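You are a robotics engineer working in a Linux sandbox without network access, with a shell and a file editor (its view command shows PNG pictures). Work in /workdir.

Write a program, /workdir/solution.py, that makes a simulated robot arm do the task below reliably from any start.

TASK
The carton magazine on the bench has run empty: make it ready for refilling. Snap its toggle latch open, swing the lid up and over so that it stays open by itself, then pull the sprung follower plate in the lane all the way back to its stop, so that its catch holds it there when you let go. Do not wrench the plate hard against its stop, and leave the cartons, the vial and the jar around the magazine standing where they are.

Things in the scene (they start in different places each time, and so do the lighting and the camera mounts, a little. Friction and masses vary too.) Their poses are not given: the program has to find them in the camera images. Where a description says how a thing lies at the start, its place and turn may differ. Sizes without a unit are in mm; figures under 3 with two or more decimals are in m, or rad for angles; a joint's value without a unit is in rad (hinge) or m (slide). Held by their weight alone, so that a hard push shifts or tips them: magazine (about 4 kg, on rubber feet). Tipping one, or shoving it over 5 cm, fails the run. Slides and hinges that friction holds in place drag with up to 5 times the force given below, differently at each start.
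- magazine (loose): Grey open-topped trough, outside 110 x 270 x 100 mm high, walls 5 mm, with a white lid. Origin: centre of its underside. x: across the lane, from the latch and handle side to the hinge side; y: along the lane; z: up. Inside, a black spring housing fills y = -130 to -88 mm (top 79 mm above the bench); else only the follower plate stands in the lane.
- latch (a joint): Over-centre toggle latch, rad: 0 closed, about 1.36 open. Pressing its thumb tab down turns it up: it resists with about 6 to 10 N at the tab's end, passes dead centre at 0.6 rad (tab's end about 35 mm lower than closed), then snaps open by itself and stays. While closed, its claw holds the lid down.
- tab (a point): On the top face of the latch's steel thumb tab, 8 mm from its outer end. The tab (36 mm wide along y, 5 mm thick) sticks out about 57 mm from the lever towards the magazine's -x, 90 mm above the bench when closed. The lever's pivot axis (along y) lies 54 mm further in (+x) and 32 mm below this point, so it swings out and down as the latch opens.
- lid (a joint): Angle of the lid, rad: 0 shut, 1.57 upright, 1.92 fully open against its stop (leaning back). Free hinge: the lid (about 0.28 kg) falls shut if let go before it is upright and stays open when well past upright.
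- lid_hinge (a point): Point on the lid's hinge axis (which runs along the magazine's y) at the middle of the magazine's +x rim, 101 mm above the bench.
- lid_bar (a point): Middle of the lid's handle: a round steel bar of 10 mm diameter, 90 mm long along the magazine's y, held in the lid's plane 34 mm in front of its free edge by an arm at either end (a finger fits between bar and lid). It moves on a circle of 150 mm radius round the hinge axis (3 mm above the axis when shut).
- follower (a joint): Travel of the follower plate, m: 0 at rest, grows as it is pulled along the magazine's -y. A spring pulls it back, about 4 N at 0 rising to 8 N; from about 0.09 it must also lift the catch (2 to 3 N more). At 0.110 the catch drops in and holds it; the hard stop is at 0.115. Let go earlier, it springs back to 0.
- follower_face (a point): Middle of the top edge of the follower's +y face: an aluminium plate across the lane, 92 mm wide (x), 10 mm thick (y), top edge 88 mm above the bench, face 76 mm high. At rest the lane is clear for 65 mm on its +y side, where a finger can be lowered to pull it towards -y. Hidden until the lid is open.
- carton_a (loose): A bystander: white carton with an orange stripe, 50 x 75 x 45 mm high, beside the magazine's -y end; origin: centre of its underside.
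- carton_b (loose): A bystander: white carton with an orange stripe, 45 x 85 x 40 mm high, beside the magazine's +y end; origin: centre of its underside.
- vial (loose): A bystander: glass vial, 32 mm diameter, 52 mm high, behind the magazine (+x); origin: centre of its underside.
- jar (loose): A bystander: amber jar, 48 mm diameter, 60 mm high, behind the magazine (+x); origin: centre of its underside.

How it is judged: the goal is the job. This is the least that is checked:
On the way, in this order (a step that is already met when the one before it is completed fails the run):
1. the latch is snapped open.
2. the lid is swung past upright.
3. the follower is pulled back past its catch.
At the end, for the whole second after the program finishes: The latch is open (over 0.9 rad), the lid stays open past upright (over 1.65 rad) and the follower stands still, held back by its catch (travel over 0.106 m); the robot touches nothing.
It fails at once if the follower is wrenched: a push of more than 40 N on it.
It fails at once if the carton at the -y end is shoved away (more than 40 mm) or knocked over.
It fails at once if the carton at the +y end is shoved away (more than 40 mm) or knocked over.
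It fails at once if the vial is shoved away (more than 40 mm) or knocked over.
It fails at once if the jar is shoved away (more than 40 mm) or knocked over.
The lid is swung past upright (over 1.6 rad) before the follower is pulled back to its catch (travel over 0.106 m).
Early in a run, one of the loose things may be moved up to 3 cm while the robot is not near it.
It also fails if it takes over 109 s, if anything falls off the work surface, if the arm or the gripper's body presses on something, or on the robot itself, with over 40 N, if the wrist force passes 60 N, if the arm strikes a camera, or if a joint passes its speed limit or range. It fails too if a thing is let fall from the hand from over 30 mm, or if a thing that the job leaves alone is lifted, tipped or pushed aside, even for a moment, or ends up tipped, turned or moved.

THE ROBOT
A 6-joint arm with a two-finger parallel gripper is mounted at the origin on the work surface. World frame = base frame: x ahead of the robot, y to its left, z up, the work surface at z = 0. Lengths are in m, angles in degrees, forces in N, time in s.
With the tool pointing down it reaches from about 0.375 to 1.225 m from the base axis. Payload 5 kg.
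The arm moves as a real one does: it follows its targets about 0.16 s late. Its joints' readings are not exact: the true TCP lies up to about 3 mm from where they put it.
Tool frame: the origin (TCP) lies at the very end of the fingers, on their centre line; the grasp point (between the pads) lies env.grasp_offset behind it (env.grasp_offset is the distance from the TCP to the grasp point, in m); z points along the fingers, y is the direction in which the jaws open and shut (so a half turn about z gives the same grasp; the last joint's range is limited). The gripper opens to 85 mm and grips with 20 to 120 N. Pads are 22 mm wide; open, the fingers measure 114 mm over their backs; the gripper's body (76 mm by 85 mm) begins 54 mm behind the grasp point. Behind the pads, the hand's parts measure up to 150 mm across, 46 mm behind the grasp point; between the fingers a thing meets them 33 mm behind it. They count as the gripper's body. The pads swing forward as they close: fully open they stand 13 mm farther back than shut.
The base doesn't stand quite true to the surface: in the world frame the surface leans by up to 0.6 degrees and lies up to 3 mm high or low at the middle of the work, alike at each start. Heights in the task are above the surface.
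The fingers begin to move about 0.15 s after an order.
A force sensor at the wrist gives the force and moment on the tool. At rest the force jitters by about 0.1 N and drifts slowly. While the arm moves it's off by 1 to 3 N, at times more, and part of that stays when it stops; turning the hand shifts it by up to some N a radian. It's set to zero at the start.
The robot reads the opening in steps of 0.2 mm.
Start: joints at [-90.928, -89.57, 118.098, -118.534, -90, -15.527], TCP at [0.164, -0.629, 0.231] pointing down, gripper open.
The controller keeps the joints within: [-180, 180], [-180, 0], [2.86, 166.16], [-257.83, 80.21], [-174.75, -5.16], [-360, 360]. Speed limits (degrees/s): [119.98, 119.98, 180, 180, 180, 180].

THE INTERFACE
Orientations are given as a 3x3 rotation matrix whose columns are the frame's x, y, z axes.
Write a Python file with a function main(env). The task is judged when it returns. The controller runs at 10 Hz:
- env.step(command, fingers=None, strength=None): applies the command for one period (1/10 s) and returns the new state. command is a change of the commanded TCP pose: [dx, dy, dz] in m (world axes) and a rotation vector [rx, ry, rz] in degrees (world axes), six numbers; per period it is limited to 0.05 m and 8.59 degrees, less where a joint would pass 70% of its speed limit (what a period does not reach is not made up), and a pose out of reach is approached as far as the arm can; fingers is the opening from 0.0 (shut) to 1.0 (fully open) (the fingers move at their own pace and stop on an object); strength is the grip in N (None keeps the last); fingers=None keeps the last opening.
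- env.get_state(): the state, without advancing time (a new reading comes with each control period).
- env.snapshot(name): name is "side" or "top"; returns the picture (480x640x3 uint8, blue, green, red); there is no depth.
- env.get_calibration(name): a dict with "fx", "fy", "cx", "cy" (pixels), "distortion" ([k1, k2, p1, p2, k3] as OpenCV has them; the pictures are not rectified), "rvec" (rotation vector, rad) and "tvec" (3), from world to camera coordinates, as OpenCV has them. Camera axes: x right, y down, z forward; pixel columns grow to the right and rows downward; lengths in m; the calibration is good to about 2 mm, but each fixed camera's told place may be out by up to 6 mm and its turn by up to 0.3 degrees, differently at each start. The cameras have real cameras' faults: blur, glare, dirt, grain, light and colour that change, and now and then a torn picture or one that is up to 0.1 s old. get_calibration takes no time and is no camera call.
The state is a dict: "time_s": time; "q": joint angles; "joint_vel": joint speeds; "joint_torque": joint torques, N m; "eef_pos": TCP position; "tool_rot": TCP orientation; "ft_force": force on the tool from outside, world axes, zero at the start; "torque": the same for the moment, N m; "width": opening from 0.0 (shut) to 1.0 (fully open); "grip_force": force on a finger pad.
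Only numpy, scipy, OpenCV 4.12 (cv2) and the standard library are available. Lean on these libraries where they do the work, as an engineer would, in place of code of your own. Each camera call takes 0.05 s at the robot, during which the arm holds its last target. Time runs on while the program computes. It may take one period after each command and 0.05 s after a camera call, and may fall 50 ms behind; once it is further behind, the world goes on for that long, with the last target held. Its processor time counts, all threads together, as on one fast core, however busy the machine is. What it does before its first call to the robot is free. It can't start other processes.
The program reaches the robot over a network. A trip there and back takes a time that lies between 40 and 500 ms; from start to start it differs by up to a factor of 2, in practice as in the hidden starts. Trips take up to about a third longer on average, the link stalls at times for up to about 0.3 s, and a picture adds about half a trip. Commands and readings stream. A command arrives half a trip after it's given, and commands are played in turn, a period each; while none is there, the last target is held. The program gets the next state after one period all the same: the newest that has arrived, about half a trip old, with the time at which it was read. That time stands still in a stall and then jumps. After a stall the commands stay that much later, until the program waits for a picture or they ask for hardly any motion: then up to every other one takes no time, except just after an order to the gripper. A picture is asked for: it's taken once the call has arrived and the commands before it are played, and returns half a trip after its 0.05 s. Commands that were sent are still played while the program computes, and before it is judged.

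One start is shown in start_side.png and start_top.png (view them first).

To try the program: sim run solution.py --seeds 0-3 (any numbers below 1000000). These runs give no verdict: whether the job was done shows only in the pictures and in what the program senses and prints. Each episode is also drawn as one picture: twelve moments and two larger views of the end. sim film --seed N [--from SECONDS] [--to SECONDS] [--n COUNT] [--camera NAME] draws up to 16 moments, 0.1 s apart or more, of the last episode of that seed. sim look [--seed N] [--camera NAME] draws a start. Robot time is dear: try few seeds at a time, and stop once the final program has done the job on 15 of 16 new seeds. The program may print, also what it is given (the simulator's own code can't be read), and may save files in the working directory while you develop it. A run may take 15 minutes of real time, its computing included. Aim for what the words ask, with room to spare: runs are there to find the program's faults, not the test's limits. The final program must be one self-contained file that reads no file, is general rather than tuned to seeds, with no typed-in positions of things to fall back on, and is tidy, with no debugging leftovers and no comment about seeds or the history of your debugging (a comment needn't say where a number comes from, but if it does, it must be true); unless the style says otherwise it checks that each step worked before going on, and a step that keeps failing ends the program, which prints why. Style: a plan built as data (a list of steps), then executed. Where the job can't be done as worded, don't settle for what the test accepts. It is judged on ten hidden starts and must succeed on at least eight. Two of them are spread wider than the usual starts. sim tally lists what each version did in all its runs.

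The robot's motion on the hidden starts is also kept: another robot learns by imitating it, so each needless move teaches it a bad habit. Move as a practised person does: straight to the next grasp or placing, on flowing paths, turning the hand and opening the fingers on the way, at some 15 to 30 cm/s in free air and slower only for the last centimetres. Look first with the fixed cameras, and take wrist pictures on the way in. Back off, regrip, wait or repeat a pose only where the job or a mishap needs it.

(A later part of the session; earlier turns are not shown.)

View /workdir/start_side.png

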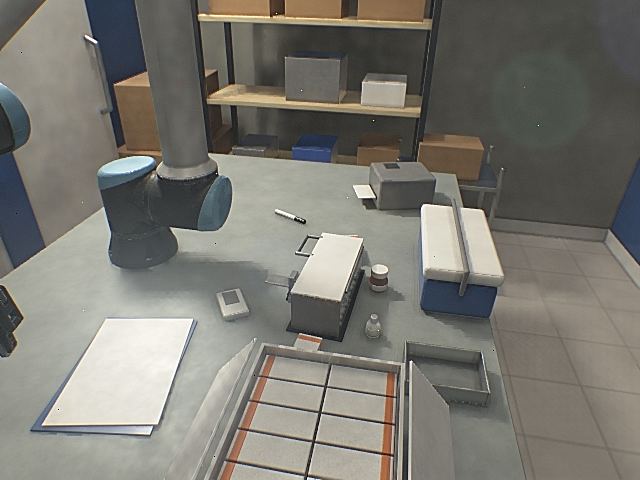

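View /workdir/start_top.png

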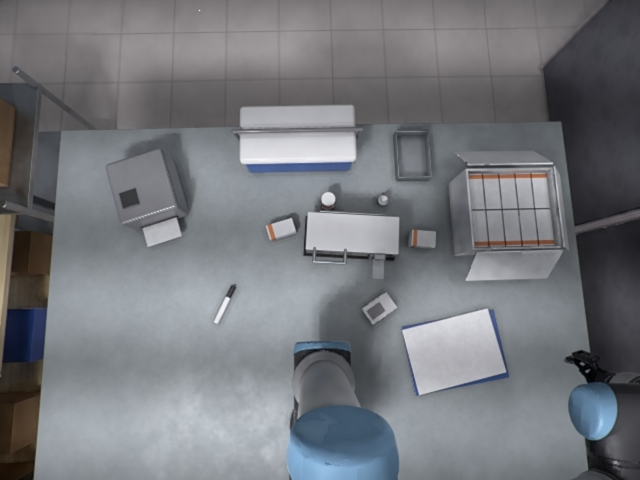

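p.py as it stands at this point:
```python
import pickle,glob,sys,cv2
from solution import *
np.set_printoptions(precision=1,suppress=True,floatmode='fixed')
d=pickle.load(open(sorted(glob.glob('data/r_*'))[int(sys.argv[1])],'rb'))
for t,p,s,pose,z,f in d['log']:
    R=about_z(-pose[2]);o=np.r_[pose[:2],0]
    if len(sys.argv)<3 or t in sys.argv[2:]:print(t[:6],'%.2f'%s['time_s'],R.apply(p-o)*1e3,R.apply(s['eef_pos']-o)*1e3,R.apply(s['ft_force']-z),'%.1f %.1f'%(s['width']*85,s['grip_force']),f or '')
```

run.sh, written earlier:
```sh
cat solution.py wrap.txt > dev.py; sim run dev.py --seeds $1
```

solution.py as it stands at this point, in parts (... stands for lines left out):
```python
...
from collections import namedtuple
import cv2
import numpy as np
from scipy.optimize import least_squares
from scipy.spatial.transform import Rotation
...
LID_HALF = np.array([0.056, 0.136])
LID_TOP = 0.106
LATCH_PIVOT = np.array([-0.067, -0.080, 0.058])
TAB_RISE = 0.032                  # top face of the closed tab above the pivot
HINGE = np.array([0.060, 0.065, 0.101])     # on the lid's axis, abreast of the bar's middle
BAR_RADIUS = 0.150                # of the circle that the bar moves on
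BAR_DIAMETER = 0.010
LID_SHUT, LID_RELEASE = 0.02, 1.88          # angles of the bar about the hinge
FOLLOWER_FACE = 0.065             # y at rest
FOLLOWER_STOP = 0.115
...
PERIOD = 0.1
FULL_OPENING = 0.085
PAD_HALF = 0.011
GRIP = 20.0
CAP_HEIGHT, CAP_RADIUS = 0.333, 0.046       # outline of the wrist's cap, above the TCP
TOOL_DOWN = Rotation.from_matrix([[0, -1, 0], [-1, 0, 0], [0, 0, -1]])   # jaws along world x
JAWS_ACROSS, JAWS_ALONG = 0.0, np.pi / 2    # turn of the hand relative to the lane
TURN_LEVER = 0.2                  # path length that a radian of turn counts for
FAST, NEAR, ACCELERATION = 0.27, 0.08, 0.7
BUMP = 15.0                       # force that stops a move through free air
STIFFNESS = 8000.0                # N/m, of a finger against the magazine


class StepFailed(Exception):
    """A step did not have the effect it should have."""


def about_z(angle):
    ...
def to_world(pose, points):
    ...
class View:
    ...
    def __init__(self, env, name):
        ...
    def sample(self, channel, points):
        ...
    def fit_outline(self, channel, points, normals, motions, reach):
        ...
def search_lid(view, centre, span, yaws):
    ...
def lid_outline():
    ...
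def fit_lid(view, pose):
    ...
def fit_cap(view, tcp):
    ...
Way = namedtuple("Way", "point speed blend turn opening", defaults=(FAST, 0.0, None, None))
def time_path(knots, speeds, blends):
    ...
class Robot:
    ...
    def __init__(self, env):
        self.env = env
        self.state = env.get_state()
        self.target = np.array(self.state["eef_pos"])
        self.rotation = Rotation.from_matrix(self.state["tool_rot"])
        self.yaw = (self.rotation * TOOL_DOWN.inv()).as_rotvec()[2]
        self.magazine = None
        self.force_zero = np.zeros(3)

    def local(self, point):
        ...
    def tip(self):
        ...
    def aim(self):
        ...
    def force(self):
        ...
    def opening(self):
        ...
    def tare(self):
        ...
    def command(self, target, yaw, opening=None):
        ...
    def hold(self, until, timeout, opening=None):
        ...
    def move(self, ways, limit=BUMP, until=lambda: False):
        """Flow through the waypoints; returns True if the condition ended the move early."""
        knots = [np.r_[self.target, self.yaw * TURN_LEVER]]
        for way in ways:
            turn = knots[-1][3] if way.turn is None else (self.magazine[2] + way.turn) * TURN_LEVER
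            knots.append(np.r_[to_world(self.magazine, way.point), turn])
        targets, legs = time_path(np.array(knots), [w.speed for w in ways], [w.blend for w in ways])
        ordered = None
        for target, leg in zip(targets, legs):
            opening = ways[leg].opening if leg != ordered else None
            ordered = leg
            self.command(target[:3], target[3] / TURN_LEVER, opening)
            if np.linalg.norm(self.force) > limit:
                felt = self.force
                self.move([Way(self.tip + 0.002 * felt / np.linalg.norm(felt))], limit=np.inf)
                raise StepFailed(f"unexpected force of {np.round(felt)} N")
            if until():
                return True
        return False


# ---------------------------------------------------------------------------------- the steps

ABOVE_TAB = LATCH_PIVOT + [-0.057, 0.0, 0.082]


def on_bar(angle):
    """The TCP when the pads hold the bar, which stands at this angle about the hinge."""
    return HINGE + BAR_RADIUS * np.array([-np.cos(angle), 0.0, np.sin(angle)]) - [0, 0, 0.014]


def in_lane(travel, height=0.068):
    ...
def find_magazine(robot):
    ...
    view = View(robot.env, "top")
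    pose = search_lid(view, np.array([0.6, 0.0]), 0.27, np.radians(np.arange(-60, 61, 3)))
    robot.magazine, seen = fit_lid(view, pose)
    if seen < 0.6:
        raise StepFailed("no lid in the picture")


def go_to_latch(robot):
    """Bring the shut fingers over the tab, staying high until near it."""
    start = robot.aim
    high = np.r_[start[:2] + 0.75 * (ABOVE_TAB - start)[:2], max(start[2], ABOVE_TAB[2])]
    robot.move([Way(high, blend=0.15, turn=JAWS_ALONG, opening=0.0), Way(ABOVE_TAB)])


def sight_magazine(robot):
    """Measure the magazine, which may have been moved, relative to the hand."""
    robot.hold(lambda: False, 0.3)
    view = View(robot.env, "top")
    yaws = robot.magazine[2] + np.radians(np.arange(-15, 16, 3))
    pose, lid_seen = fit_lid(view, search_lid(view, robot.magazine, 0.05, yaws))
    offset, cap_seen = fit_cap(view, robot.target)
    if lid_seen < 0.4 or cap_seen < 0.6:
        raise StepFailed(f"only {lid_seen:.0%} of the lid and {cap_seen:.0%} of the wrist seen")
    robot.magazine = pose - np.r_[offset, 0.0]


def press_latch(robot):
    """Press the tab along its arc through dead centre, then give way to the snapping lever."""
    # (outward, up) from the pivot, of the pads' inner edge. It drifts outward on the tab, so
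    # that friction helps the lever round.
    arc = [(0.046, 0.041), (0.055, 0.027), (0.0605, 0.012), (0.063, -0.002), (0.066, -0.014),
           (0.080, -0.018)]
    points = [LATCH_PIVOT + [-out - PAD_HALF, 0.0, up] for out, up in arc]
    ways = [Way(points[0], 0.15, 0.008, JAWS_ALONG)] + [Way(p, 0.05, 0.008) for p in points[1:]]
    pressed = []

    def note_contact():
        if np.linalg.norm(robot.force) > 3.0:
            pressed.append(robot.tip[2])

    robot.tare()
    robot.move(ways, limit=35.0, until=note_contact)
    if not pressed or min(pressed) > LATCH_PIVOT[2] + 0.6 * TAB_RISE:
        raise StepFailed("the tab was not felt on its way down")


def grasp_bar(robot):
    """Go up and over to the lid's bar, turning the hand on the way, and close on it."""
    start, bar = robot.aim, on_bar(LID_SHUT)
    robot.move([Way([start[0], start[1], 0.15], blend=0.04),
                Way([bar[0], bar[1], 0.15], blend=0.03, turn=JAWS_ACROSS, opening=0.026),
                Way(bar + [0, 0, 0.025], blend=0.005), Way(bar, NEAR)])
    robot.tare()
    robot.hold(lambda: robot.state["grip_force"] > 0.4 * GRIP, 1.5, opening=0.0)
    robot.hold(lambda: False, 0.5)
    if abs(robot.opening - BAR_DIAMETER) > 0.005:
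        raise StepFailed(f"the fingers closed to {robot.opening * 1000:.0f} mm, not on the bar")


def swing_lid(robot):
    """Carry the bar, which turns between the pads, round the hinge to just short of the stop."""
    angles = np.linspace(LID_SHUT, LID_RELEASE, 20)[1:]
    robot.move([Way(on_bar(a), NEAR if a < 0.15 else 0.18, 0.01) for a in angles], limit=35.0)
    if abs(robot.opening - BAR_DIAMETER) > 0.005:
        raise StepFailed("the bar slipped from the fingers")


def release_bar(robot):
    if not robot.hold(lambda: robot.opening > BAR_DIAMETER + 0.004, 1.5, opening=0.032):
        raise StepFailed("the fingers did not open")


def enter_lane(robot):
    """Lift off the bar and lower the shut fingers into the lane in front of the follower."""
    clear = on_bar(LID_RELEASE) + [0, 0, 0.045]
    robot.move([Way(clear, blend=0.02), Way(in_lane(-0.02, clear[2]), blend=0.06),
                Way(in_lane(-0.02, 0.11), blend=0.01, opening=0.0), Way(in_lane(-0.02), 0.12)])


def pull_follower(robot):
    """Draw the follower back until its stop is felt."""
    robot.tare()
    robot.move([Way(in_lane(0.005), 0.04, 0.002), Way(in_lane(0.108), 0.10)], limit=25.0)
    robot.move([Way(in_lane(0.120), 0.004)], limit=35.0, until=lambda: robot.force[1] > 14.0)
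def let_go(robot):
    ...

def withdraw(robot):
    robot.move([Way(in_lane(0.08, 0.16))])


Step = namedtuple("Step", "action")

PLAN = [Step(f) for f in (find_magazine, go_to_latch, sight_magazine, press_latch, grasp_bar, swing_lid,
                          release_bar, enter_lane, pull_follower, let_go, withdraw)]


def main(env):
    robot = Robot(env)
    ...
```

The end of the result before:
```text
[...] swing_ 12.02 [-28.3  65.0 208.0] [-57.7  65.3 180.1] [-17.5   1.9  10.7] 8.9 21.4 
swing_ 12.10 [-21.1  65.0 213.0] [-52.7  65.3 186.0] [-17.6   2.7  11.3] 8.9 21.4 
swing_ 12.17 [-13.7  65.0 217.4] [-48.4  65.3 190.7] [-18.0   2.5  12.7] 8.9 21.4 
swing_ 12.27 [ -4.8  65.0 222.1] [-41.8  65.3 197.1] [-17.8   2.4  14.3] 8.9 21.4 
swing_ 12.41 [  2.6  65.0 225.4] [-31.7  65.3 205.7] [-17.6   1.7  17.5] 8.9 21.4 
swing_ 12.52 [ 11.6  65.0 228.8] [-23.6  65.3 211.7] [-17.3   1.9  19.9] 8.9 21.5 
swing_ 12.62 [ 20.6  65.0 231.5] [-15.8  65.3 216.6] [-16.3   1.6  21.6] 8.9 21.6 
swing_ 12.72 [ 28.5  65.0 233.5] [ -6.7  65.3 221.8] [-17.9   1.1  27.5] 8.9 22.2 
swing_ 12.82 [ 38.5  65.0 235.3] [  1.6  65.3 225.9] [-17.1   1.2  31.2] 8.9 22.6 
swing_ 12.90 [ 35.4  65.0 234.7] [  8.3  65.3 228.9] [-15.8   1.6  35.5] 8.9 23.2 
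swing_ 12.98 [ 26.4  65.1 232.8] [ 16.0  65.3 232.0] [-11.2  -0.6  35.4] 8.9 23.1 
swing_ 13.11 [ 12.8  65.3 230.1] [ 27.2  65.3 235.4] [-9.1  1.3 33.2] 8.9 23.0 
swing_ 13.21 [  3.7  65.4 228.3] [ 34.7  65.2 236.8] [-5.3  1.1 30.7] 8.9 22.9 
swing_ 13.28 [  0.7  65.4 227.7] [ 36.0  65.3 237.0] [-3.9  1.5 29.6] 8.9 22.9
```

```bash
cd /workdir; python3 - <<'E'
s=open('solution.py').read()
a=s.index('def grasp_bar');b=s.index('def release_bar')
s=s[:a]+'''def grasp_bar(robot):
    """Go up and over to the lid's bar, turning the hand on the way, and close on it."""
    bar = on_bar(LID_SHUT)
    robot.move([Way([robot.aim[0] + 0.005, robot.aim[1] + 0.025, 0.14], blend=0.06, turn=JAWS_ALONG / 2),
                Way([bar[0], bar[1], 0.145], blend=0.03, turn=JAWS_ACROSS, opening=0.026),
                Way(bar + [0, 0, 0.015], blend=0.005), Way(bar, NEAR)])
    robot.tare()
    close_on_bar(robot)
    robot.hold(lambda: False, 0.2)
    print('F',robot.force)
    robot.magazine[:2] = to_world(robot.magazine, [robot.force[0] / STIFFNESS, 0.0, 0.0])[:2]
    robot.move([Way(bar)],limit=50);robot.hold(lambda: False, 0.6);print('F2',robot.force)


def close_on_bar(robot):
    robot.hold(lambda: robot.state["grip_force"] > 0.5 * GRIP, 1.5, opening=0.0)
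    if abs(robot.opening - BAR_DIAMETER) > 0.005:
        raise StepFailed(f"the fingers closed to {robot.opening * 1000:.0f} mm, not on the bar")


def swing_lid(robot):
    """Carry the bar, which turns between the pads, round the hinge to just short of the stop."""
    ways = []
    for angle in np.linspace(LID_SHUT, LID_RELEASE, 24)[1:]:
        slack = np.interp(angle, [0.4, 0.5], [0.0, 0.003])
        rise = np.interp(angle, [0.4, 1.1], [0.0, 0.007])
        ways.append(Way(on_bar(angle) + [slack / 2, 0.0, rise], NEAR if angle < 0.15 else 0.18, 0.01,
                        opening=BAR_DIAMETER + slack if slack else None))
    robot.move(ways, limit=35.0)
    close_on_bar(robot)


'''+s[b:]
s=s.replace("[0, 0, 0.014]","[0, 0, 0.018]")
open('solution.py','w').write(s)
E
sh run.sh 1; python3 p.py -1 swing_lid release_bar enter_lane pull_follower let_go withdraw
```

```text
seed 1: ran (25.52 s, 0.15 s of it while the program computed)
  peaks (forces smoothed over 0.04 s; joint_speed as a share of its limit): {'wrist_N': 27.23, 'joint_speed': 0.44}
  printed:
    F [-18.75039183   1.52510637  19.24257123]
    F2 [ 8.38457071  2.16940967 -2.6554414 ]
    data/r_1799217032460.pkl
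seed 1 drawn, picture: /workdir/pics/film_11_1.png
1 run
swing_ 10.53 [-89.8  65.0  89.5] [-89.1  65.1  86.5] [ 8.1  1.9 -2.6] 8.9 21.0 
swing_ 10.62 [-89.2  65.0  97.3] [-89.1  65.1  86.5] [ 8.6  2.2 -2.5] 8.9 21.0 
swing_ 10.71 [-88.2  65.0 105.4] [-89.1  65.1  86.5] [ 8.6  2.0 -2.7] 8.9 21.0 
swing_ 10.81 [-86.5  65.0 114.7] [-89.2  65.1  86.9] [ 8.3  2.1 -3.0] 8.9 21.0 
swing_ 10.91 [-84.4  65.0 123.3] [-89.1  65.0  89.6] [ 8.7  2.5 -3.6] 8.9 20.9 
swing_ 11.02 [-81.9  65.0 131.1] [-88.6  65.0  96.0] [ 7.4  1.9 -4.1] 8.9 20.9 
swing_ 11.12 [-78.7  65.0 139.4] [-87.6  65.0 104.4] [ 8.1  1.9 -5.4] 8.9 21.0 0.12624040920716112
swing_ 11.20 [-74.8  65.0 147.6] [-86.5  65.0 110.8] [ 7.9  2.0 -4.5] 8.9 21.0 0.15294117647058825
swing_ 11.31 [-71.0  65.0 154.4] [-84.4  65.0 120.1] [ 8.6  2.5 -5.5] 8.9 21.1 
swing_ 11.42 [-64.7  65.0 165.5] [-81.8  65.0 129.0] [11.2  2.0 -7.2] 8.9 21.2 0.15294117647058825
swing_ 11.53 [-59.6  65.0 173.6] [-78.8  65.0 137.7] [ 5.7  1.2 -5.1] 10.7 3.0 0.15294117647058825
swing_ 11.62 [-53.9  65.0 181.6] [-75.9  65.0 144.8] [-3.2  0.3 -1.2] 13.1 1.2 0.15294117647058825
swing_ 11.72 [-48.3  65.0 188.5] [-72.2  65.0 152.5] [-8.1  0.1  1.3] 13.1 3.9 0.15294117647058825
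swing_ 11.82 [-42.5  65.0 195.0] [-66.8  65.1 162.4] [-13.7   1.0   5.7] 13.1 6.8 
swing_ 11.93 [-35.6  65.0 201.8] [-61.5  65.1 171.1] [-15.6   0.8   8.3] 13.1 7.8 0.15294117647058825
swing_ 12.02 [-28.6  65.0 208.0] [-56.3  65.1 178.5] [-15.4   0.5   9.5] 13.1 8.0 0.15294117647058825
swing_ 12.10 [-22.0  65.0 213.3] [-51.6  65.2 184.7] [-15.5   1.3   9.9] 13.1 7.9 
swing_ 12.17 [-14.6  65.0 218.5] [-47.7  65.2 189.4] [-15.7   1.1  10.8] 13.1 7.6 0.15294117647058825
swing_ 12.27 [ -6.6  65.0 223.3] [-41.4  65.2 196.3] [-14.7   1.1  11.6] 13.1 7.2 0.15294117647058825
swing_ 12.41 [  0.1  65.0 226.7] [-31.5  65.2 205.6] [-12.2   0.5  12.2] 13.1 5.9 
swing_ 12.52 [  7.4  65.0 229.8] [-24.0  65.2 211.9] [-10.0   0.9  11.0] 13.1 4.6 0.15294117647058825
swing_ 12.62 [ 16.1  65.0 232.8] [-16.7  65.1 217.0] [-3.0  0.9  2.6] 13.1 1.5 0.15294117647058825
swing_ 12.72 [ 24.5  65.0 235.3] [ -8.5  65.1 222.0] [-2.6  0.4  2.1] 13.1 1.1 0.15294117647058825
swing_ 12.82 [ 32.6  65.0 237.1] [ -1.4  65.1 225.8] [-2.0  0.6  1.1] 13.1 0.8 
swing_ 12.90 [ 41.5  65.0 238.5] [  4.1  65.1 228.3] [-1.0  0.7  0.8] 13.1 0.7 0.15294117647058825
swing_ 12.98 [ 50.8  65.0 239.5] [ 10.9  65.0 230.9] [-1.1 -0.2  0.7] 13.1 0.6 0.15294117647058825
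swing_ 13.11 [ 59.3  65.0 239.9] [ 21.3  65.0 234.2] [-1.3  1.0  0.7] 13.1 0.5 0.15294117647058825
swing_ 13.21 [ 67.7  65.0 239.8] [ 29.5  65.0 236.3] [-1.0  0.5  0.9] 13.1 0.4 
swing_ 13.28 [ 77.0  65.0 239.1] [ 36.0  65.0 237.5] [-0.6  0.9  0.1] 13.1 0.3 0.15294117647058825
swing_ 13.43 [ 86.0  65.0 237.9] [ 48.7  65.0 239.2] [-0.5  0.1 -0.4] 13.1 0.2 0.15294117647058825
swing_ 13.52 [ 94.1  65.0 236.3] [ 56.6  65.0 239.7] [-0.7  0.4 -0.1] 13.1 0.2 
swing_ 13.60 [103.8  65.0 233.8] [ 63.8  65.0 239.8] [-0.7 -0.1 -0.3] 13.1 0.2 0.15294117647058825
swing_ 13.72 [107.1  65.0 232.9] [ 74.3  65.0 239.2] [-0.9  0.0 -0.6] 13.1 0.1 
swing_ 13.80 [107.1  65.0 232.9] [ 81.7  65.0 238.4] [-0.1 -0.1 -0.5] 13.1 0.1 
swing_ 13.92 [107.1  65.0 232.9] [ 91.8  65.0 236.6] [-0.7  0.4 -0.1] 13.1 0.1 
swing_ 13.99 [107.1  65.0 232.9] [ 98.3  65.0 235.2] [ 0.7  0.3 -0.6] 13.1 0.0 
swing_ 14.11 [107.1  65.0 232.9] [104.5  65.0 233.5] [ 0.3  0.2 -0.5] 13.1 0.0 
swing_ 14.22 [107.1  65.0 232.9] [106.6  65.0 233.0] [ 0.0  0.2 -0.2] 8.8 22.5 
releas 14.31 [107.1  65.0 232.9] [107.0  65.0 232.9] [-0.0  0.2 -0.3] 8.8 22.5 0.3764705882352941
releas 14.43 [107.1  65.0 232.9] [107.1  65.0 232.9] [-0.1 -0.0 -0.7] 8.8 22.5 0.3764705882352941
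releas 14.47 [107.1  65.0 232.9] [107.1  65.0 232.9] [-0.4  0.1 -0.7] 8.8 22.5 0.3764705882352941
releas 14.62 [107.1  65.0 232.9] [107.1  65.0 232.9] [-0.3 -0.0 -0.8] 8.8 22.5 0.3764705882352941
releas 14.72 [107.1  65.0 232.9] [107.1  65.0 232.8] [-0.4  0.3 -0.5] 19.6 0.0 0.3764705882352941
enter_ 14.80 [107.0  65.0 236.4] [107.2  65.0 232.9] [-0.4  0.5 -0.6] 30.6 0.0 
enter_ 14.92 [106.6  65.0 246.8] [107.1  65.0 232.9] [-0.3  0.5 -0.6] 32.0 0.0 
enter_ 15.01 [104.9  65.3 260.3] [107.1  65.0 232.9] [-0.2  0.2 -0.6] 32.0 0.0 
enter_ 15.09 [ 98.6  67.0 268.1] [107.1  65.0 233.1] [-0.3  0.1 -0.7] 32.0 0.0 
enter_ 15.22 [ 86.2  70.5 270.9] [106.8  65.0 237.2] [-0.2  0.3 -1.7] 32.0 0.0 
enter_ 15.28 [ 66.9  76.0 270.9] [106.5  65.0 241.7] [-0.2  0.6 -1.7] 32.0 0.0 
enter_ 15.42 [ 42.5  82.9 270.6] [104.5  65.5 256.0] [ 0.8 -0.1  0.2] 32.0 0.0 
enter_ 15.53 [ 23.1  88.3 265.8] [ 98.3  67.2 265.0] [0.2 0.4 0.0] 32.0 0.0 
enter_ 15.62 [  9.6  92.2 256.1] [ 86.7  70.5 269.1] [ 0.3 -0.0 -0.4] 32.0 0.0 
enter_ 15.72 [  0.6  94.7 240.8] [ 70.8  75.0 270.5] [ 0.6  0.4 -0.8] 32.0 0.0 
enter_ 15.77 [ -3.8  95.9 218.2] [ 60.3  78.0 270.6] [ 0.0  0.9 -1.3] 32.0 0.0 
enter_ 15.93 [ -4.0  96.0 191.4] [ 29.1  86.9 265.6] [-0.4  0.6  0.1] 32.0 0.0 
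enter_ 16.02 [ -4.0  96.0 164.5] [ 14.6  91.0 256.6] [-1.0  0.6  0.2] 21.2 0.0 
enter_ 16.12 [ -4.0  96.0 138.6] [  4.8  93.8 241.9] [-1.1  0.1 -0.2] 6.4 0.0 
enter_ 16.21 [ -4.0  96.0 118.8] [  0.0  95.2 225.0] [-1.3  0.5 -0.3] 0.0 0.0 
enter_ 16.32 [ -4.0  96.0 105.5] [ -2.4  95.9 198.5] [ 0.1  1.0 -0.0] 0.0 0.0 
enter_ 16.43 [-4.0 96.0 93.6] [ -3.1  96.1 170.1] [ 0.1  0.2 -0.5] 0.0 0.0 
enter_ 16.49 [-4.0 96.0 81.6] [ -3.4  96.1 153.2] [-0.7  0.2 -1.3] 0.0 0.0 
enter_ 16.62 [-4.0 96.0 71.5] [ -3.8  96.0 124.9] [-0.1  0.2 -1.1] 0.0 0.0 
enter_ 16.72 [-4.0 96.0 68.0] [ -3.9  96.0 110.6] [-0.4  0.6 -0.9] 0.0 0.0 
pull_f 16.82 [-4.0 93.2 68.0] [-3.8 96.0 96.5] [ 0.1  0.0 -0.2] 0.0 0.0 
pull_f 16.88 [-4.0 89.3 68.0] [-3.9 96.0 89.4] [ 0.3 -0.4  0.2] 0.0 0.0 
pull_f 17.02 [-4.0 85.3 68.0] [-4.0 96.0 75.3] [ 0.1 -0.3 -0.1] 0.0 0.0 
pull_f 17.12 [-4.0 81.4 68.0] [-4.2 95.3 70.2] [ 0.1  0.2 -0.0] 0.0 0.0 
pull_f 17.17 [-4.0 77.4 68.0] [-4.2 94.6 69.3] [0.2 0.0 0.0] 0.0 0.0 
pull_f 17.32 [-4.0 73.4 68.0] [-4.0 90.2 68.2] [ 0.4 -0.3  0.1] 0.0 0.0 
pull_f 17.43 [-4.0 68.9 68.0] [-4.0 86.1 68.0] [ 0.1 -0.4 -0.1] 0.0 0.0 
pull_f 17.51 [-4.0 59.7 68.0] [-4.0 82.9 68.0] [ 0.3 -0.2 -0.1] 0.0 0.0 
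pull_f 17.62 [-4.0 49.8 68.0] [-4.0 78.2 68.0] [-0.1 -0.1  0.4] 0.0 0.0 
pull_f 17.72 [-4.0 40.0 68.0] [-4.0 74.6 68.0] [0.4 5.5 0.1] 0.0 2.3 
pull_f 17.80 [-4.0 30.1 68.0] [-4.0 70.6 68.0] [-0.1  5.1  0.1] 0.0 2.4 
pull_f 17.91 [-4.0 20.2 68.0] [-4.0 62.7 68.0] [-0.3  5.4  1.0] 0.0 2.6 
pull_f 18.02 [-4.0 10.3 68.0] [-4.0 52.0 68.1] [-1.0  5.6  2.1] 0.0 2.8 
pull_f 18.12 [-4.0  0.4 68.0] [-4.0 43.2 68.1] [-1.2  5.6  3.2] 0.0 2.9 
pull_f 18.23 [-4.0 -9.5 68.0] [-4.0 32.5 68.1] [-2.4  6.0  4.2] 0.0 3.1 
pull_f 18.32 [ -4.0 -19.4  68.0] [-4.0 22.7 68.1] [-2.4  6.7  4.8] 0.0 3.3 
pull_f 18.40 [ -4.0 -28.6  68.0] [-4.0 15.3 68.1] [-2.3  6.5  5.1] 0.0 3.4 
pull_f 18.52 [ -4.0 -32.0  68.0] [-4.0  2.9 68.1] [-3.8  7.3  6.8] 0.0 3.6 
pull_f 18.62 [ -4.0 -32.2  68.0] [-4.0 -6.1 68.1] [-3.6  7.8  7.0] 0.0 3.8 
pull_f 18.71 [ -4.0 -32.4  68.0] [ -4.0 -15.1  68.1] [-4.1  8.3  7.6] 0.0 4.6 
pull_f 18.77 [ -4.0 -32.8  68.0] [ -4.0 -21.1  68.1] [-4.8  9.1  8.5] 0.0 4.8 
pull_f 18.93 [ -4.0 -33.2  68.0] [ -4.0 -29.4  68.1] [-4.1  7.5  8.4] 0.0 4.0 
pull_f 19.01 [ -4.0 -33.6  68.0] [ -4.0 -30.9  68.1] [-3.4  7.5  7.3] 0.0 4.0 
pull_f 19.12 [ -4.0 -34.0  68.0] [ -4.0 -31.8  68.1] [-3.7  7.5  6.9] 0.0 4.0 
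pull_f 19.22 [ -4.0 -34.4  68.0] [ -4.0 -32.2  68.1] [-3.2  7.6  7.2] 0.0 4.0 
pull_f 19.32 [ -4.0 -34.8  68.0] [ -4.0 -32.6  68.1] [-3.1  7.8  7.2] 0.0 4.0 
pull_f 19.43 [ -4.0 -35.2  68.0] [ -4.0 -33.1  68.2] [-3.2  7.9  7.3] 0.0 4.1 
pull_f 19.52 [ -4.0 -35.6  68.0] [ -4.0 -33.5  68.2] [-3.3  7.6  7.2] 0.0 4.1 
pull_f 19.60 [ -4.0 -36.0  68.0] [ -4.0 -33.8  68.1] [-3.3  7.8  7.5] 0.0 4.1 
pull_f 19.70 [ -4.0 -36.4  68.0] [ -4.0 -34.2  68.2] [-3.4  7.7  7.4] 0.0 4.1 
pull_f 19.81 [ -4.0 -36.8  68.0] [ -4.0 -34.7  68.1] [-2.4  7.0  6.0] 0.0 3.8 
pull_f 19.93 [ -4.0 -37.2  68.0] [ -4.0 -35.1  68.1] [-2.7  7.7  5.9] 0.0 4.0 
pull_f 20.02 [ -4.0 -37.6  68.0] [ -4.0 -35.5  68.1] [-2.8  7.9  6.1] 0.0 4.0 
pull_f 20.12 [ -4.0 -38.0  68.0] [ -4.0 -35.9  68.1] [-3.0  7.9  6.4] 0.0 4.0 
pull_f 20.21 [ -4.0 -38.4  68.0] [ -4.0 -36.2  68.1] [-2.8  7.9  6.4] 0.0 4.0 
pull_f 20.32 [ -4.0 -38.8  68.0] [ -4.0 -36.6  68.1] [-2.9  7.9  6.3] 0.0 4.0 
pull_f 20.41 [ -4.0 -39.2  68.0] [ -4.0 -37.0  68.1] [-2.7  7.9  6.3] 0.0 4.1 
pull_f 20.52 [ -4.0 -39.6  68.0] [ -4.0 -37.4  68.1] [-3.0  8.0  6.4] 0.0 4.1 
pull_f 20.62 [ -4.0 -40.0  68.0] [ -4.0 -37.9  68.1] [-2.8  7.7  6.3] 0.0 4.1 
pull_f 20.72 [ -4.0 -40.4  68.0] [ -4.0 -38.2  68.1] [-2.8  7.8  6.5] 0.0 4.1 
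pull_f 20.77 [ -4.0 -40.8  68.0] [ -4.0 -38.4  68.1] [-2.9  7.9  6.7] 0.0 4.1 
pull_f 20.93 [ -4.0 -41.2  68.0] [ -4.0 -39.0  68.1] [-2.8  7.8  6.8] 0.0 4.1 
pull_f 20.97 [ -4.0 -41.6  68.0] [ -4.0 -39.2  68.1] [-2.7  8.0  6.7] 0.0 4.1 
pull_f 21.12 [ -4.0 -42.0  68.0] [ -4.0 -39.8  68.1] [-2.9 10.2  6.9] 0.0 5.3 
pull_f 21.23 [ -4.0 -42.4  68.0] [ -4.0 -40.0  68.1] [-2.7 15.0  7.1] 0.0 7.7 
let_go 21.32 [ -4.0 -39.7  68.0] [ -4.0 -40.1  68.1] [-2.6 18.8  7.8] 0.0 9.7 
let_go 21.42 [ -4.0 -35.9  68.0] [ -4.0 -40.3  68.1] [-2.0 23.4  8.0] 0.0 11.8 
let_go 21.51 [ -4.0 -32.0  68.0] [ -4.0 -40.6  68.2] [-1.5 21.0  6.7] 0.0 10.7 
let_go 21.62 [ -4.0 -28.2  68.0] [ -4.0 -40.5  68.1] [-1.8 14.7  6.4] 0.0 7.6 
let_go 21.68 [ -4.0 -24.4  68.0] [ -4.0 -40.0  68.1] [-1.9  6.8  6.2] 0.0 3.7 
let_go 21.79 [ -4.0 -20.5  68.0] [ -3.9 -37.2  68.1] [-2.1  7.3  5.9] 0.0 3.6 
let_go 21.92 [ -4.0 -16.7  68.0] [ -4.0 -33.0  68.1] [-0.1 -0.5  0.5] 0.0 0.0 
let_go 22.02 [ -4.0 -14.0  68.0] [ -4.0 -29.3  68.0] [-0.0 -0.3  0.1] 0.0 0.0 
let_go 22.11 [ -4.0 -14.0  68.0] [ -4.0 -25.8  68.0] [0.4 0.0 0.2] 0.0 0.0 
let_go 22.22 [ -4.0 -14.0  68.0] [ -4.0 -21.7  68.0] [ 0.3 -0.2  0.6] 0.0 0.0 
let_go 22.30 [ -4.0 -14.0  68.0] [ -4.0 -18.6  68.0] [ 0.4 -0.2  0.6] 0.0 0.0 
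let_go 22.43 [ -4.0 -14.0  68.0] [ -4.0 -15.3  68.0] [ 0.3 -0.1  0.2] 0.0 0.0 
let_go 22.49 [ -4.0 -14.0  68.0] [ -4.0 -14.6  68.0] [ 0.2 -0.3  0.7] 0.0 0.0 
withdr 22.62 [ -4.0 -13.7  71.0] [ -4.0 -14.1  68.0] [ 0.3 -0.1  0.6] 0.0 0.0 
withdr 22.72 [ -4.0 -12.7  79.5] [ -4.0 -14.0  68.0] [ 0.1 -0.3  0.4] 0.0 0.0 
withdr 22.82 [ -4.0 -11.2  93.9] [ -4.0 -14.0  68.0] [ 0.3 -0.3  0.3] 0.0 0.0 
withdr 22.91 [ -4.0  -9.0 114.0] [ -4.1 -14.0  68.4] [ 0.2 -0.2  0.2] 0.0 0.0 
withdr 22.98 [ -4.0  -6.8 134.1] [ -4.1 -13.8  69.9] [ 0.3 -0.4  0.1] 0.0 0.0 
withdr 23.11 [ -4.0  -5.3 148.5] [ -4.2 -12.9  77.8] [-0.1 -0.1 -1.1] 0.0 0.0 
withdr 23.23 [ -4.0  -4.3 157.0] [ -4.1 -11.3  92.6] [ 0.7 -0.6 -0.5] 0.0 0.0 
withdr 23.31 [ -4.0  -4.0 160.0] [ -3.9  -9.8 107.2] [ 0.2 -0.5  0.4] 0.0 0.0
```

View /workdir/pics/film_11_1.png

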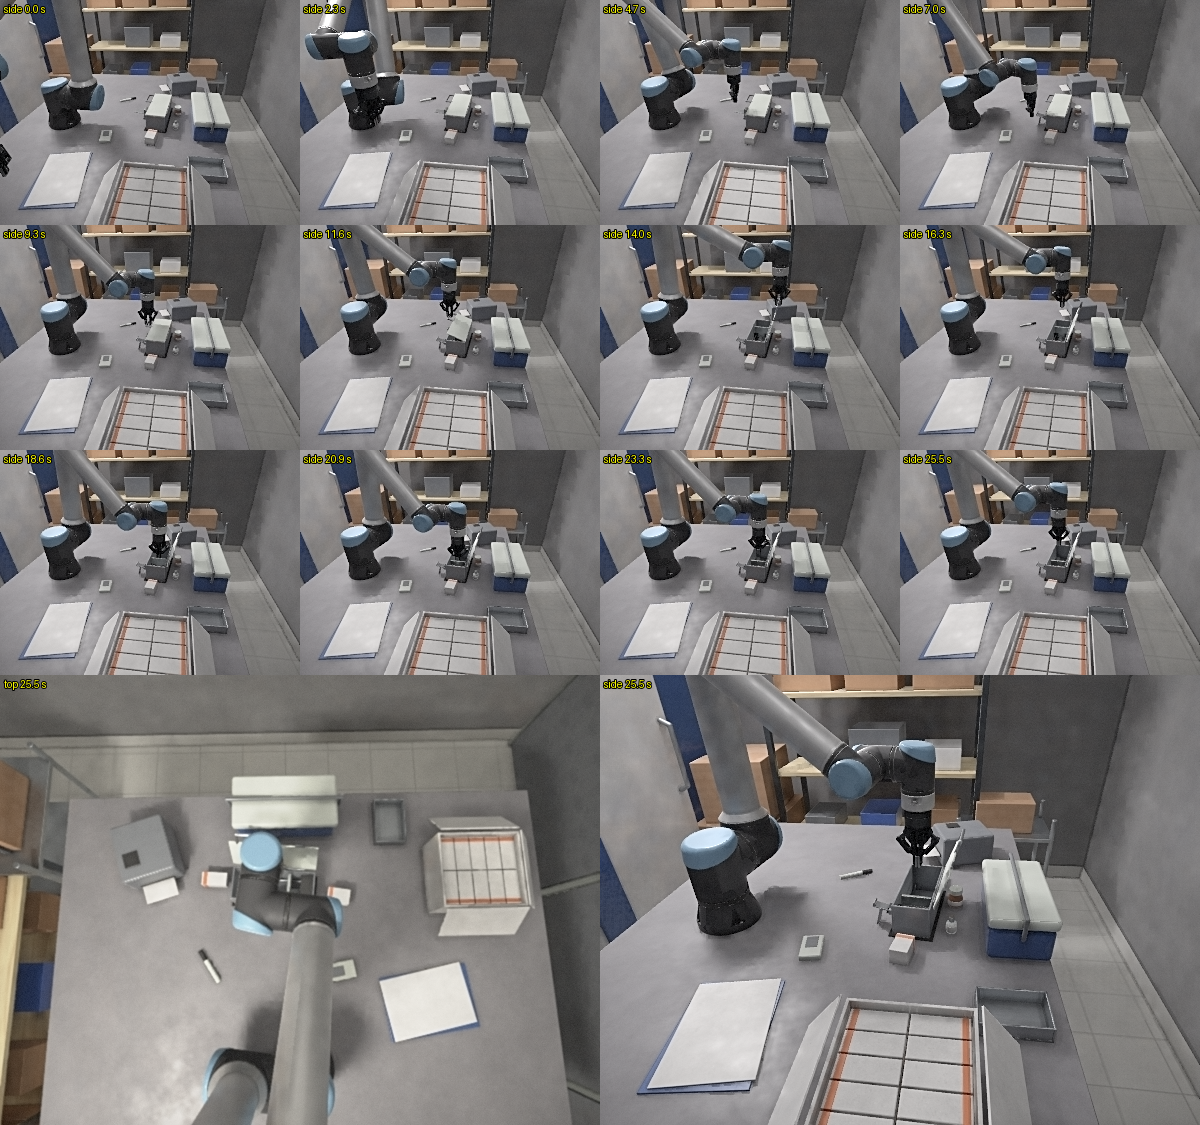

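```bash
cd /workdir; python3 - <<'E'
s=open('solution.py').read()
a=s.index('ABOVE_TAB =')
s=s[:a]+'''ABOVE_TAB = LATCH_PIVOT + [-0.057, 0.0, 0.077]
BAR_OPENING = 0.026               # puts the inner finger midway between bar and lid


def on_bar(angle):
    """The TCP when the pads hold the bar, which stands at this angle about the hinge."""
    return HINGE + BAR_RADIUS * np.array([-np.cos(angle), 0.0, np.sin(angle)]) - [0, 0, 0.020]


def in_lane(travel, height=0.068):
    """The TCP when the side of the shut fingers holds the follower at this travel."""
    return np.array([-0.004, FOLLOWER_FACE + PAD_HALF - travel, height])


def find_magazine(robot):
    """Search the bench in front of the robot for the lid."""
    view = View(robot.env, "top")
    pose = search_lid(view, np.array([0.6, 0.0]), 0.27, np.radians(np.arange(-60, 61, 3)))
    robot.magazine, seen = fit_lid(view, pose)
    if seen < 0.6:
        raise StepFailed("no lid in the picture")


def go_to_latch(robot):
    """Bring the shut fingers over the tab, staying high until near it."""
    start, over = robot.aim, ABOVE_TAB + [0, 0, 0.04]
    high = np.r_[(start + 0.65 * (over - start))[:2], max(start[2], over[2])]
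    robot.move([Way(high, blend=0.15, turn=JAWS_ALONG, opening=0.0), Way(over, blend=0.05),
                Way(ABOVE_TAB)])


def sight_magazine(robot):
    """Measure the magazine, which may have been moved, relative to the hand."""
    robot.hold(1.5, until=lambda: np.linalg.norm((robot.tip - robot.aim)[:2]) < 0.003)
    view = View(robot.env, "top")
    yaws = robot.magazine[2] + np.radians(np.arange(-15, 16, 3))
    pose, lid_seen = fit_lid(view, search_lid(view, robot.magazine, 0.05, yaws))
    offset, cap_seen = fit_cap(view, robot.target)
    if lid_seen < 0.4 or cap_seen < 0.6:
        raise StepFailed(f"only {lid_seen:.0%} of the lid and {cap_seen:.0%} of the wrist seen")
    robot.magazine = pose - np.r_[offset, 0.0]


def press_latch(robot):
    """Press the tab along its arc through dead centre, then give way to the snapping lever.

    The jaws stand along the lane, which keeps their linkage out of the claw's way.
    """
    if robot.latch_open:
        return
    # The pads' inner edge, (outward, up) from the pivot. It drifts outward on the tab, so that
    # friction helps the lever round.
    arc = [(0.046, 0.041), (0.055, 0.027), (0.0605, 0.012), (0.063, -0.002), (0.066, -0.014),
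           (0.080, -0.018)]
    points = [LATCH_PIVOT + [-out - PAD_HALF, 0.0, up] for out, up in arc]
    robot.tare()
    trace = robot.move([Way(points[0] + [0, 0, 0.015], 0.15, 0.01, JAWS_ALONG), Way(points[0], 0.15, 0.008)]
                       + [Way(point, 0.05, 0.008) for point in points[1:]], limit=35.0)
    resisted = [tip[2] - LATCH_PIVOT[2] for tip, force in trace if np.linalg.norm(force) > 3.0]
    if min(resisted, default=np.inf) > 0.6 * TAB_RISE:
        raise StepFailed("the tab was not felt on its way down")
    robot.latch_open = True


def close_on_bar(robot):
    robot.hold(1.5, until=lambda: robot.state["grip_force"] > 0.75 * GRIP, opening=0.0)
    if abs(robot.opening - BAR_DIAMETER) > 0.005:
        raise StepFailed(f"the fingers closed to {robot.opening * 1000:.0f} mm, not on the bar")


def grasp_bar(robot):
    """Go up and over to the lid's bar, turning the hand on the way, and close on it."""
    bar = on_bar(LID_SHUT)
    clear = [robot.aim[0] + 0.005, robot.aim[1] + 0.025, 0.14]
    robot.move([Way(clear, blend=0.06, turn=JAWS_ALONG / 2),
                Way([bar[0], bar[1], 0.145], blend=0.03, turn=JAWS_ACROSS, opening=BAR_OPENING),
                Way(bar + [0, 0, 0.02], blend=0.005), Way(bar, NEAR)])
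    robot.tare()
    close_on_bar(robot)
    # An off-centre grasp pushes the hand sideways, which tells where the bar really is.
    robot.hold(PERIOD)
    robot.magazine[:2] = to_world(robot.magazine, [robot.force[0] / STIFFNESS, 0.0, 0.0])[:2]


def swing_lid(robot):
    """Carry the bar round the hinge to just short of the stop, and check that it is there.

    Once the lid is steep enough to lean on a pad, the grip is slackened and the hand climbs a
    little faster than the bar, so that the bar turns between the pads without binding.
    """
    ways = [Way(on_bar(angle) + [0, 0, np.interp(angle, [0.4, 1.05], [0.0, 0.0085])],
                speed=np.interp(angle, [0.08, 0.5], [0.05, 0.2]), blend=0.01,
                opening=BAR_DIAMETER + 0.0015 if angle > 0.55 else None)
            for angle in np.linspace(LID_SHUT, LID_RELEASE, 24)[1:]]

    def held_down():
        return robot.force[2] < -15.0 and robot.tip[2] < on_bar(0.2)[2]

    robot.move(ways, limit=45.0, until=held_down)
    if held_down():
        robot.latch_open = False
        raise StepFailed("the claw still holds the lid")
    close_on_bar(robot)


def release_bar(robot):
    robot.hold(1.5, until=lambda: robot.state["grip_force"] < 0.25 * GRIP, opening=BAR_OPENING)
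    if robot.state["grip_force"] >= 0.25 * GRIP:
        raise StepFailed("the fingers did not open")


def enter_lane(robot):
    """Lift off the bar and lower the shut fingers into the lane in front of the follower."""
    clear = robot.aim + [0, 0, 0.035]
    robot.move([Way(clear, blend=0.02), Way(in_lane(-0.02, clear[2]), blend=0.06),
                Way(in_lane(-0.02, 0.11), blend=0.01, opening=0.0),
                Way(in_lane(-0.02), 0.12, 0.012), Way(in_lane(-0.006), NEAR)])


def pull_follower(robot):
    """Draw the follower back, the last millimetres at a creep, until its stop is felt."""
    trace = robot.move([Way(in_lane(FOLLOWER_STOP - 0.004), 0.1)], limit=25.0)
    pulls = []

    def at_stop():
        if robot.tip[1] - robot.aim[1] < 0.004:
            pulls.append(robot.force[1])
        return bool(pulls) and (pulls[-1] > min(pulls) + 2.5 or pulls[-1] > 15.0)

    robot.move([Way(in_lane(FOLLOWER_STOP + 0.01), 0.003)], limit=30.0, until=at_stop)
    if not at_stop():
        raise StepFailed("the follower's stop was not felt")


def let_go(robot):
    """Ease off the follower, and check that it stays behind."""
    def free():
        return robot.force[1] < 3.0

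    robot.move([Way(in_lane(0.085), 0.04)], limit=np.inf, until=free)
    if not free():
        raise StepFailed("the follower came back with the fingers")


def withdraw(robot):
    robot.move([Way(in_lane(0.08, 0.15))])


def lower_lid(robot):
    """If the bar is still between the fingers, take the lid back down."""
    reach = robot.tip - on_bar(0.0) - [BAR_RADIUS, 0.0, 0.0]
    if robot.opening > BAR_DIAMETER / 2:
        angles = np.linspace(np.arctan2(reach[2], -reach[0]), LID_SHUT, 12)[1:]
        robot.move([Way(on_bar(angle), NEAR, 0.01) for angle in angles], limit=50.0)


def rise_clear(robot):
    """Open the fingers and go straight up, out of the magazine's way."""
    robot.hold(0.6, opening=BAR_OPENING)
    robot.move([Way(np.r_[robot.aim[:2], max(robot.aim[2] + 0.04, 0.16)], 0.15)], limit=50.0)
    robot.hold(0.5)
    robot.tare()


# ---------------------------------------------------------------------------------- the plan

# A step is tried up to `tries` times; the actions in `recovery` come between two tries.
Step = namedtuple("Step", "action tries recovery", defaults=(1, ()))

LOOK_AGAIN = (rise_clear, go_to_latch, sight_magazine)

PLAN = [
    Step(find_magazine, 6),
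    Step(go_to_latch),
    Step(sight_magazine, 6),
    Step(press_latch, 3, LOOK_AGAIN),
    Step(grasp_bar, 3, LOOK_AGAIN),
    Step(swing_lid, 2, (lower_lid, *LOOK_AGAIN, press_latch, grasp_bar)),
    Step(release_bar, 2),
    Step(enter_lane),
    Step(pull_follower, 2),
    Step(let_go, 3, (pull_follower,)),
    Step(withdraw),
]


def main(env):
    robot = Robot(env)
    for step in PLAN:
        for attempt in range(step.tries):
            try:
                for action in (*(step.recovery if attempt else ()), step.action):
                    action(robot)
                break
            except StepFailed as failure:
                print(f"{action.__name__} failed: {failure}")
        else:
            print(f"Giving up: {step.action.__name__} did not succeed.")
            return
    print("The magazine is ready for refilling.")
'''
a=s.index('    def hold(');b=s.index('        knots = [np.r_[self.target')
s=s[:a]+'''    def hold(self, duration, until=lambda: False, opening=None):
        """Stand still for the duration, or until the condition is met."""
        for _ in range(round(duration / PERIOD)):
            self.command(self.target, self.yaw, opening)
            if until():
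                break

    def move(self, ways, limit=BUMP, until=lambda: False):
        """Flow through the waypoints, or until the condition is met; fail on a force over limit.

        Returns the (tip, force) readings taken on the way.
        """
'''+s[b:]
a=s.index('        ordered = None');b=s.index('# ---------------------------------------------------------------------------------- the steps')
s=s[:a]+'''        trace, opening = [], None
        for target, leg in zip(targets, legs):
            order = None if ways[leg].opening == opening else ways[leg].opening
            opening = ways[leg].opening
            self.command(target[:3], target[3] / TURN_LEVER, order)
            tip, force = self.tip, self.force
            trace.append((tip, force))
            if np.linalg.norm(force) > limit:
                self.move([Way(tip + force / STIFFNESS)], limit=np.inf)
                self.hold(0.6)
                raise StepFailed(f"unexpected force of {np.round(force)} N")
            if until():
                break
        return trace


'''+s[b:]
s=s.replace("STIFFNESS = 8000.0 ","STIFFNESS = 12000.0").replace("        self.force_zero = np.zeros(3)\n","        self.force_zero = np.zeros(3)\n        self.latch_open = False\n")
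s=s.replace('''"""Lift off the bar and lower the shut fingers into the lane in front of the follower."""
''','''"""Lift off the bar and lower the shut fingers into the lane in front of the follower."""
    robot.tare()
''').replace("trace = robot.move([Way(in_lane(FOLLOWER_STOP - 0.004)","robot.move([Way(in_lane(FOLLOWER_STOP - 0.004)")
open('solution.py','w').write(s)
w=open('wrap.txt').read().replace("s.r.force_zero.copy(),f)","s.r.force_zero.copy(),f)")
E
cat > st.py <<'E'
import pickle,glob,sys,cv2
from solution import *
np.set_printoptions(precision=1,suppress=True,floatmode='fixed')
class E:
    def __init__(s,im,c):s.im=im;s.c=c
    def snapshot(s,n):return s.im
    def get_calibration(s,n):return s.c
fs=sorted(glob.glob('data/r_*'))[-int(sys.argv[1]):];ims=[]
for fn in fs:
    d=pickle.load(open(fn,'rb'));L={}
    for t,p,s,pose,z,f in d['log']:
        R=about_z(-pose[2]);o=np.r_[pose[:2],0]
        L.setdefault(t,[]).append(np.r_[R.apply(s['eef_pos']-o)*1e3,R.apply(s['ft_force']-z),pose,s['time_s'],s['grip_force']])
    L={k:np.array(v) for k,v in L.items()}
    try:
        t,n,im,c,tg,_=[i for i in d['ims'] if i[0]=='sight_magazine'][-1];v=View(E(im,c),n);p0=L['go_to_latch'][0,6:9]
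        p,ls=fit_lid(v,search_lid(v,p0,.05,p0[2]+np.radians(np.arange(-15,16,3))));off,cs=fit_cap(v,tg)
        print(fn[-11:],'pose',p[:2]*1e3,'%.0f'%np.degrees(p[2]),'moved',(p-p0)*1e3,'seen %.2f %.2f'%(ls,cs),'cap',off*1e3)
        P=L['press_latch'];F=np.linalg.norm(P[:,3:6],axis=1);k=P[F>3]
        print('   press z %.0f..%.0f max %.0f last %.0f'%(k[0,2],k[-1,2],F.max(),np.linalg.norm(L['grasp_bar'][:8,3:6],axis=1).max()),'graspF',L['grasp_bar'][-1,3:6],end=' ')
        S=L['swing_lid'];S=S[S[:,2]>95];print('swing Fx %.0f..%.0f'%(S[:,3].min(),S[:,3].max()),end=' ')
        P=L['pull_follower'];print('pull %.1f stop %.1f peak %.0f after %.1f T %.1f'%(np.median(P[-8:,4]),P[-1,1]+39,L['let_go'][:,4].max(),L['withdraw'][1,4],L['withdraw'][-1,9]))
    except Exception as e:print('ERR',repr(e))
    e=[i[2] for i in d['ims'] if i[0]=='end']
    if e:ims.append(cv2.resize(e[1][150:360,220:460],None,fx=1.7,fy=1.7,interpolation=2))
while len(ims)%4:ims.append(ims[0]*0)
cv2.imwrite('z.png',cv2.vconcat([cv2.hconcat(ims[i:i+4]) for i in range(0,len(ims),4)]))
E
sh run.sh 2-5; python3 st.py 4
```

```text
seed 2: ran (22.56 s, 0.32 s of it while the program computed)
  peaks (forces smoothed over 0.04 s; joint_speed as a share of its limit): {'wrist_N': 19.89, 'joint_speed': 0.45}
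  printed:
    The magazine is ready for refilling.
    data/r_1799217225459.pkl
seed 3: ran (22.57 s, 0.37 s of it while the program computed)
  peaks (forces smoothed over 0.04 s; joint_speed as a share of its limit): {'wrist_N': 22.64, 'joint_speed': 0.44}
  printed:
    The magazine is ready for refilling.
    data/r_1799217224478.pkl
seed 4: ran (21.86 s, 0.34 s of it while the program computed)
  peaks (forces smoothed over 0.04 s; joint_speed as a share of its limit): {'wrist_N': 17.15, 'joint_speed': 0.44}
  printed:
    The magazine is ready for refilling.
    data/r_1799217224641.pkl
seed 5: ran (21.96 s, 0.33 s of it while the program computed)
  peaks (forces smoothed over 0.04 s; joint_speed as a share of its limit): {'wrist_N': 19.68, 'joint_speed': 0.45}
  printed:
    The magazine is ready for refilling.
    data/r_1799217224168.pkl
seed 2 drawn, picture: /workdir/pics/film_15_2.png
seed 3 drawn, picture: /workdir/pics/film_15_3.png
seed 4 drawn, picture: /workdir/pics/film_15_4.png
seed 5 drawn, picture: /workdir/pics/film_15_5.png
4 run
7224168.pkl pose [546.3 -15.5] -7 moved [-0.0  0.0 -0.5] seen 0.91 1.00 cap [-1.9  2.1]
   press z 87..70 max 8 last 1 graspF [-9.4  3.1 11.6] swing Fx -6..2 pull 8.4 stop 2.4 peak 18 after 0.0 T 19.9
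7224478.pkl pose [603.2  43.2] -0 moved [ 0.0 -0.1 -0.7] seen 0.87 1.00 cap [ 0.3 -1.6]
   press z 86..68 max 9 last 2 graspF [-15.1   1.5  17.1] swing Fx -7..1 pull 8.2 stop 2.6 peak 20 after -0.5 T 20.4
7224641.pkl pose [585.5 -66.2] -12 moved [-0.3 -0.7 -2.2] seen 0.82 1.00 cap [-5.9  1.1]
   press z 84..66 max 9 last 1 graspF [-11.3   2.5  13.3] swing Fx -6..2 pull 8.2 stop 2.8 peak 15 after -0.5 T 19.8
7225459.pkl pose [554.7 -39.6] -10 moved [-0.1  0.1 -1.6] seen 0.89 0.99 cap [4.7 1.3]
   press z 86..67 max 9 last 2 graspF [-10.2   2.8  12.6] swing Fx -7..1 pull 8.6 stop 0.6 peak 17 after 0.0 T 20.4
```

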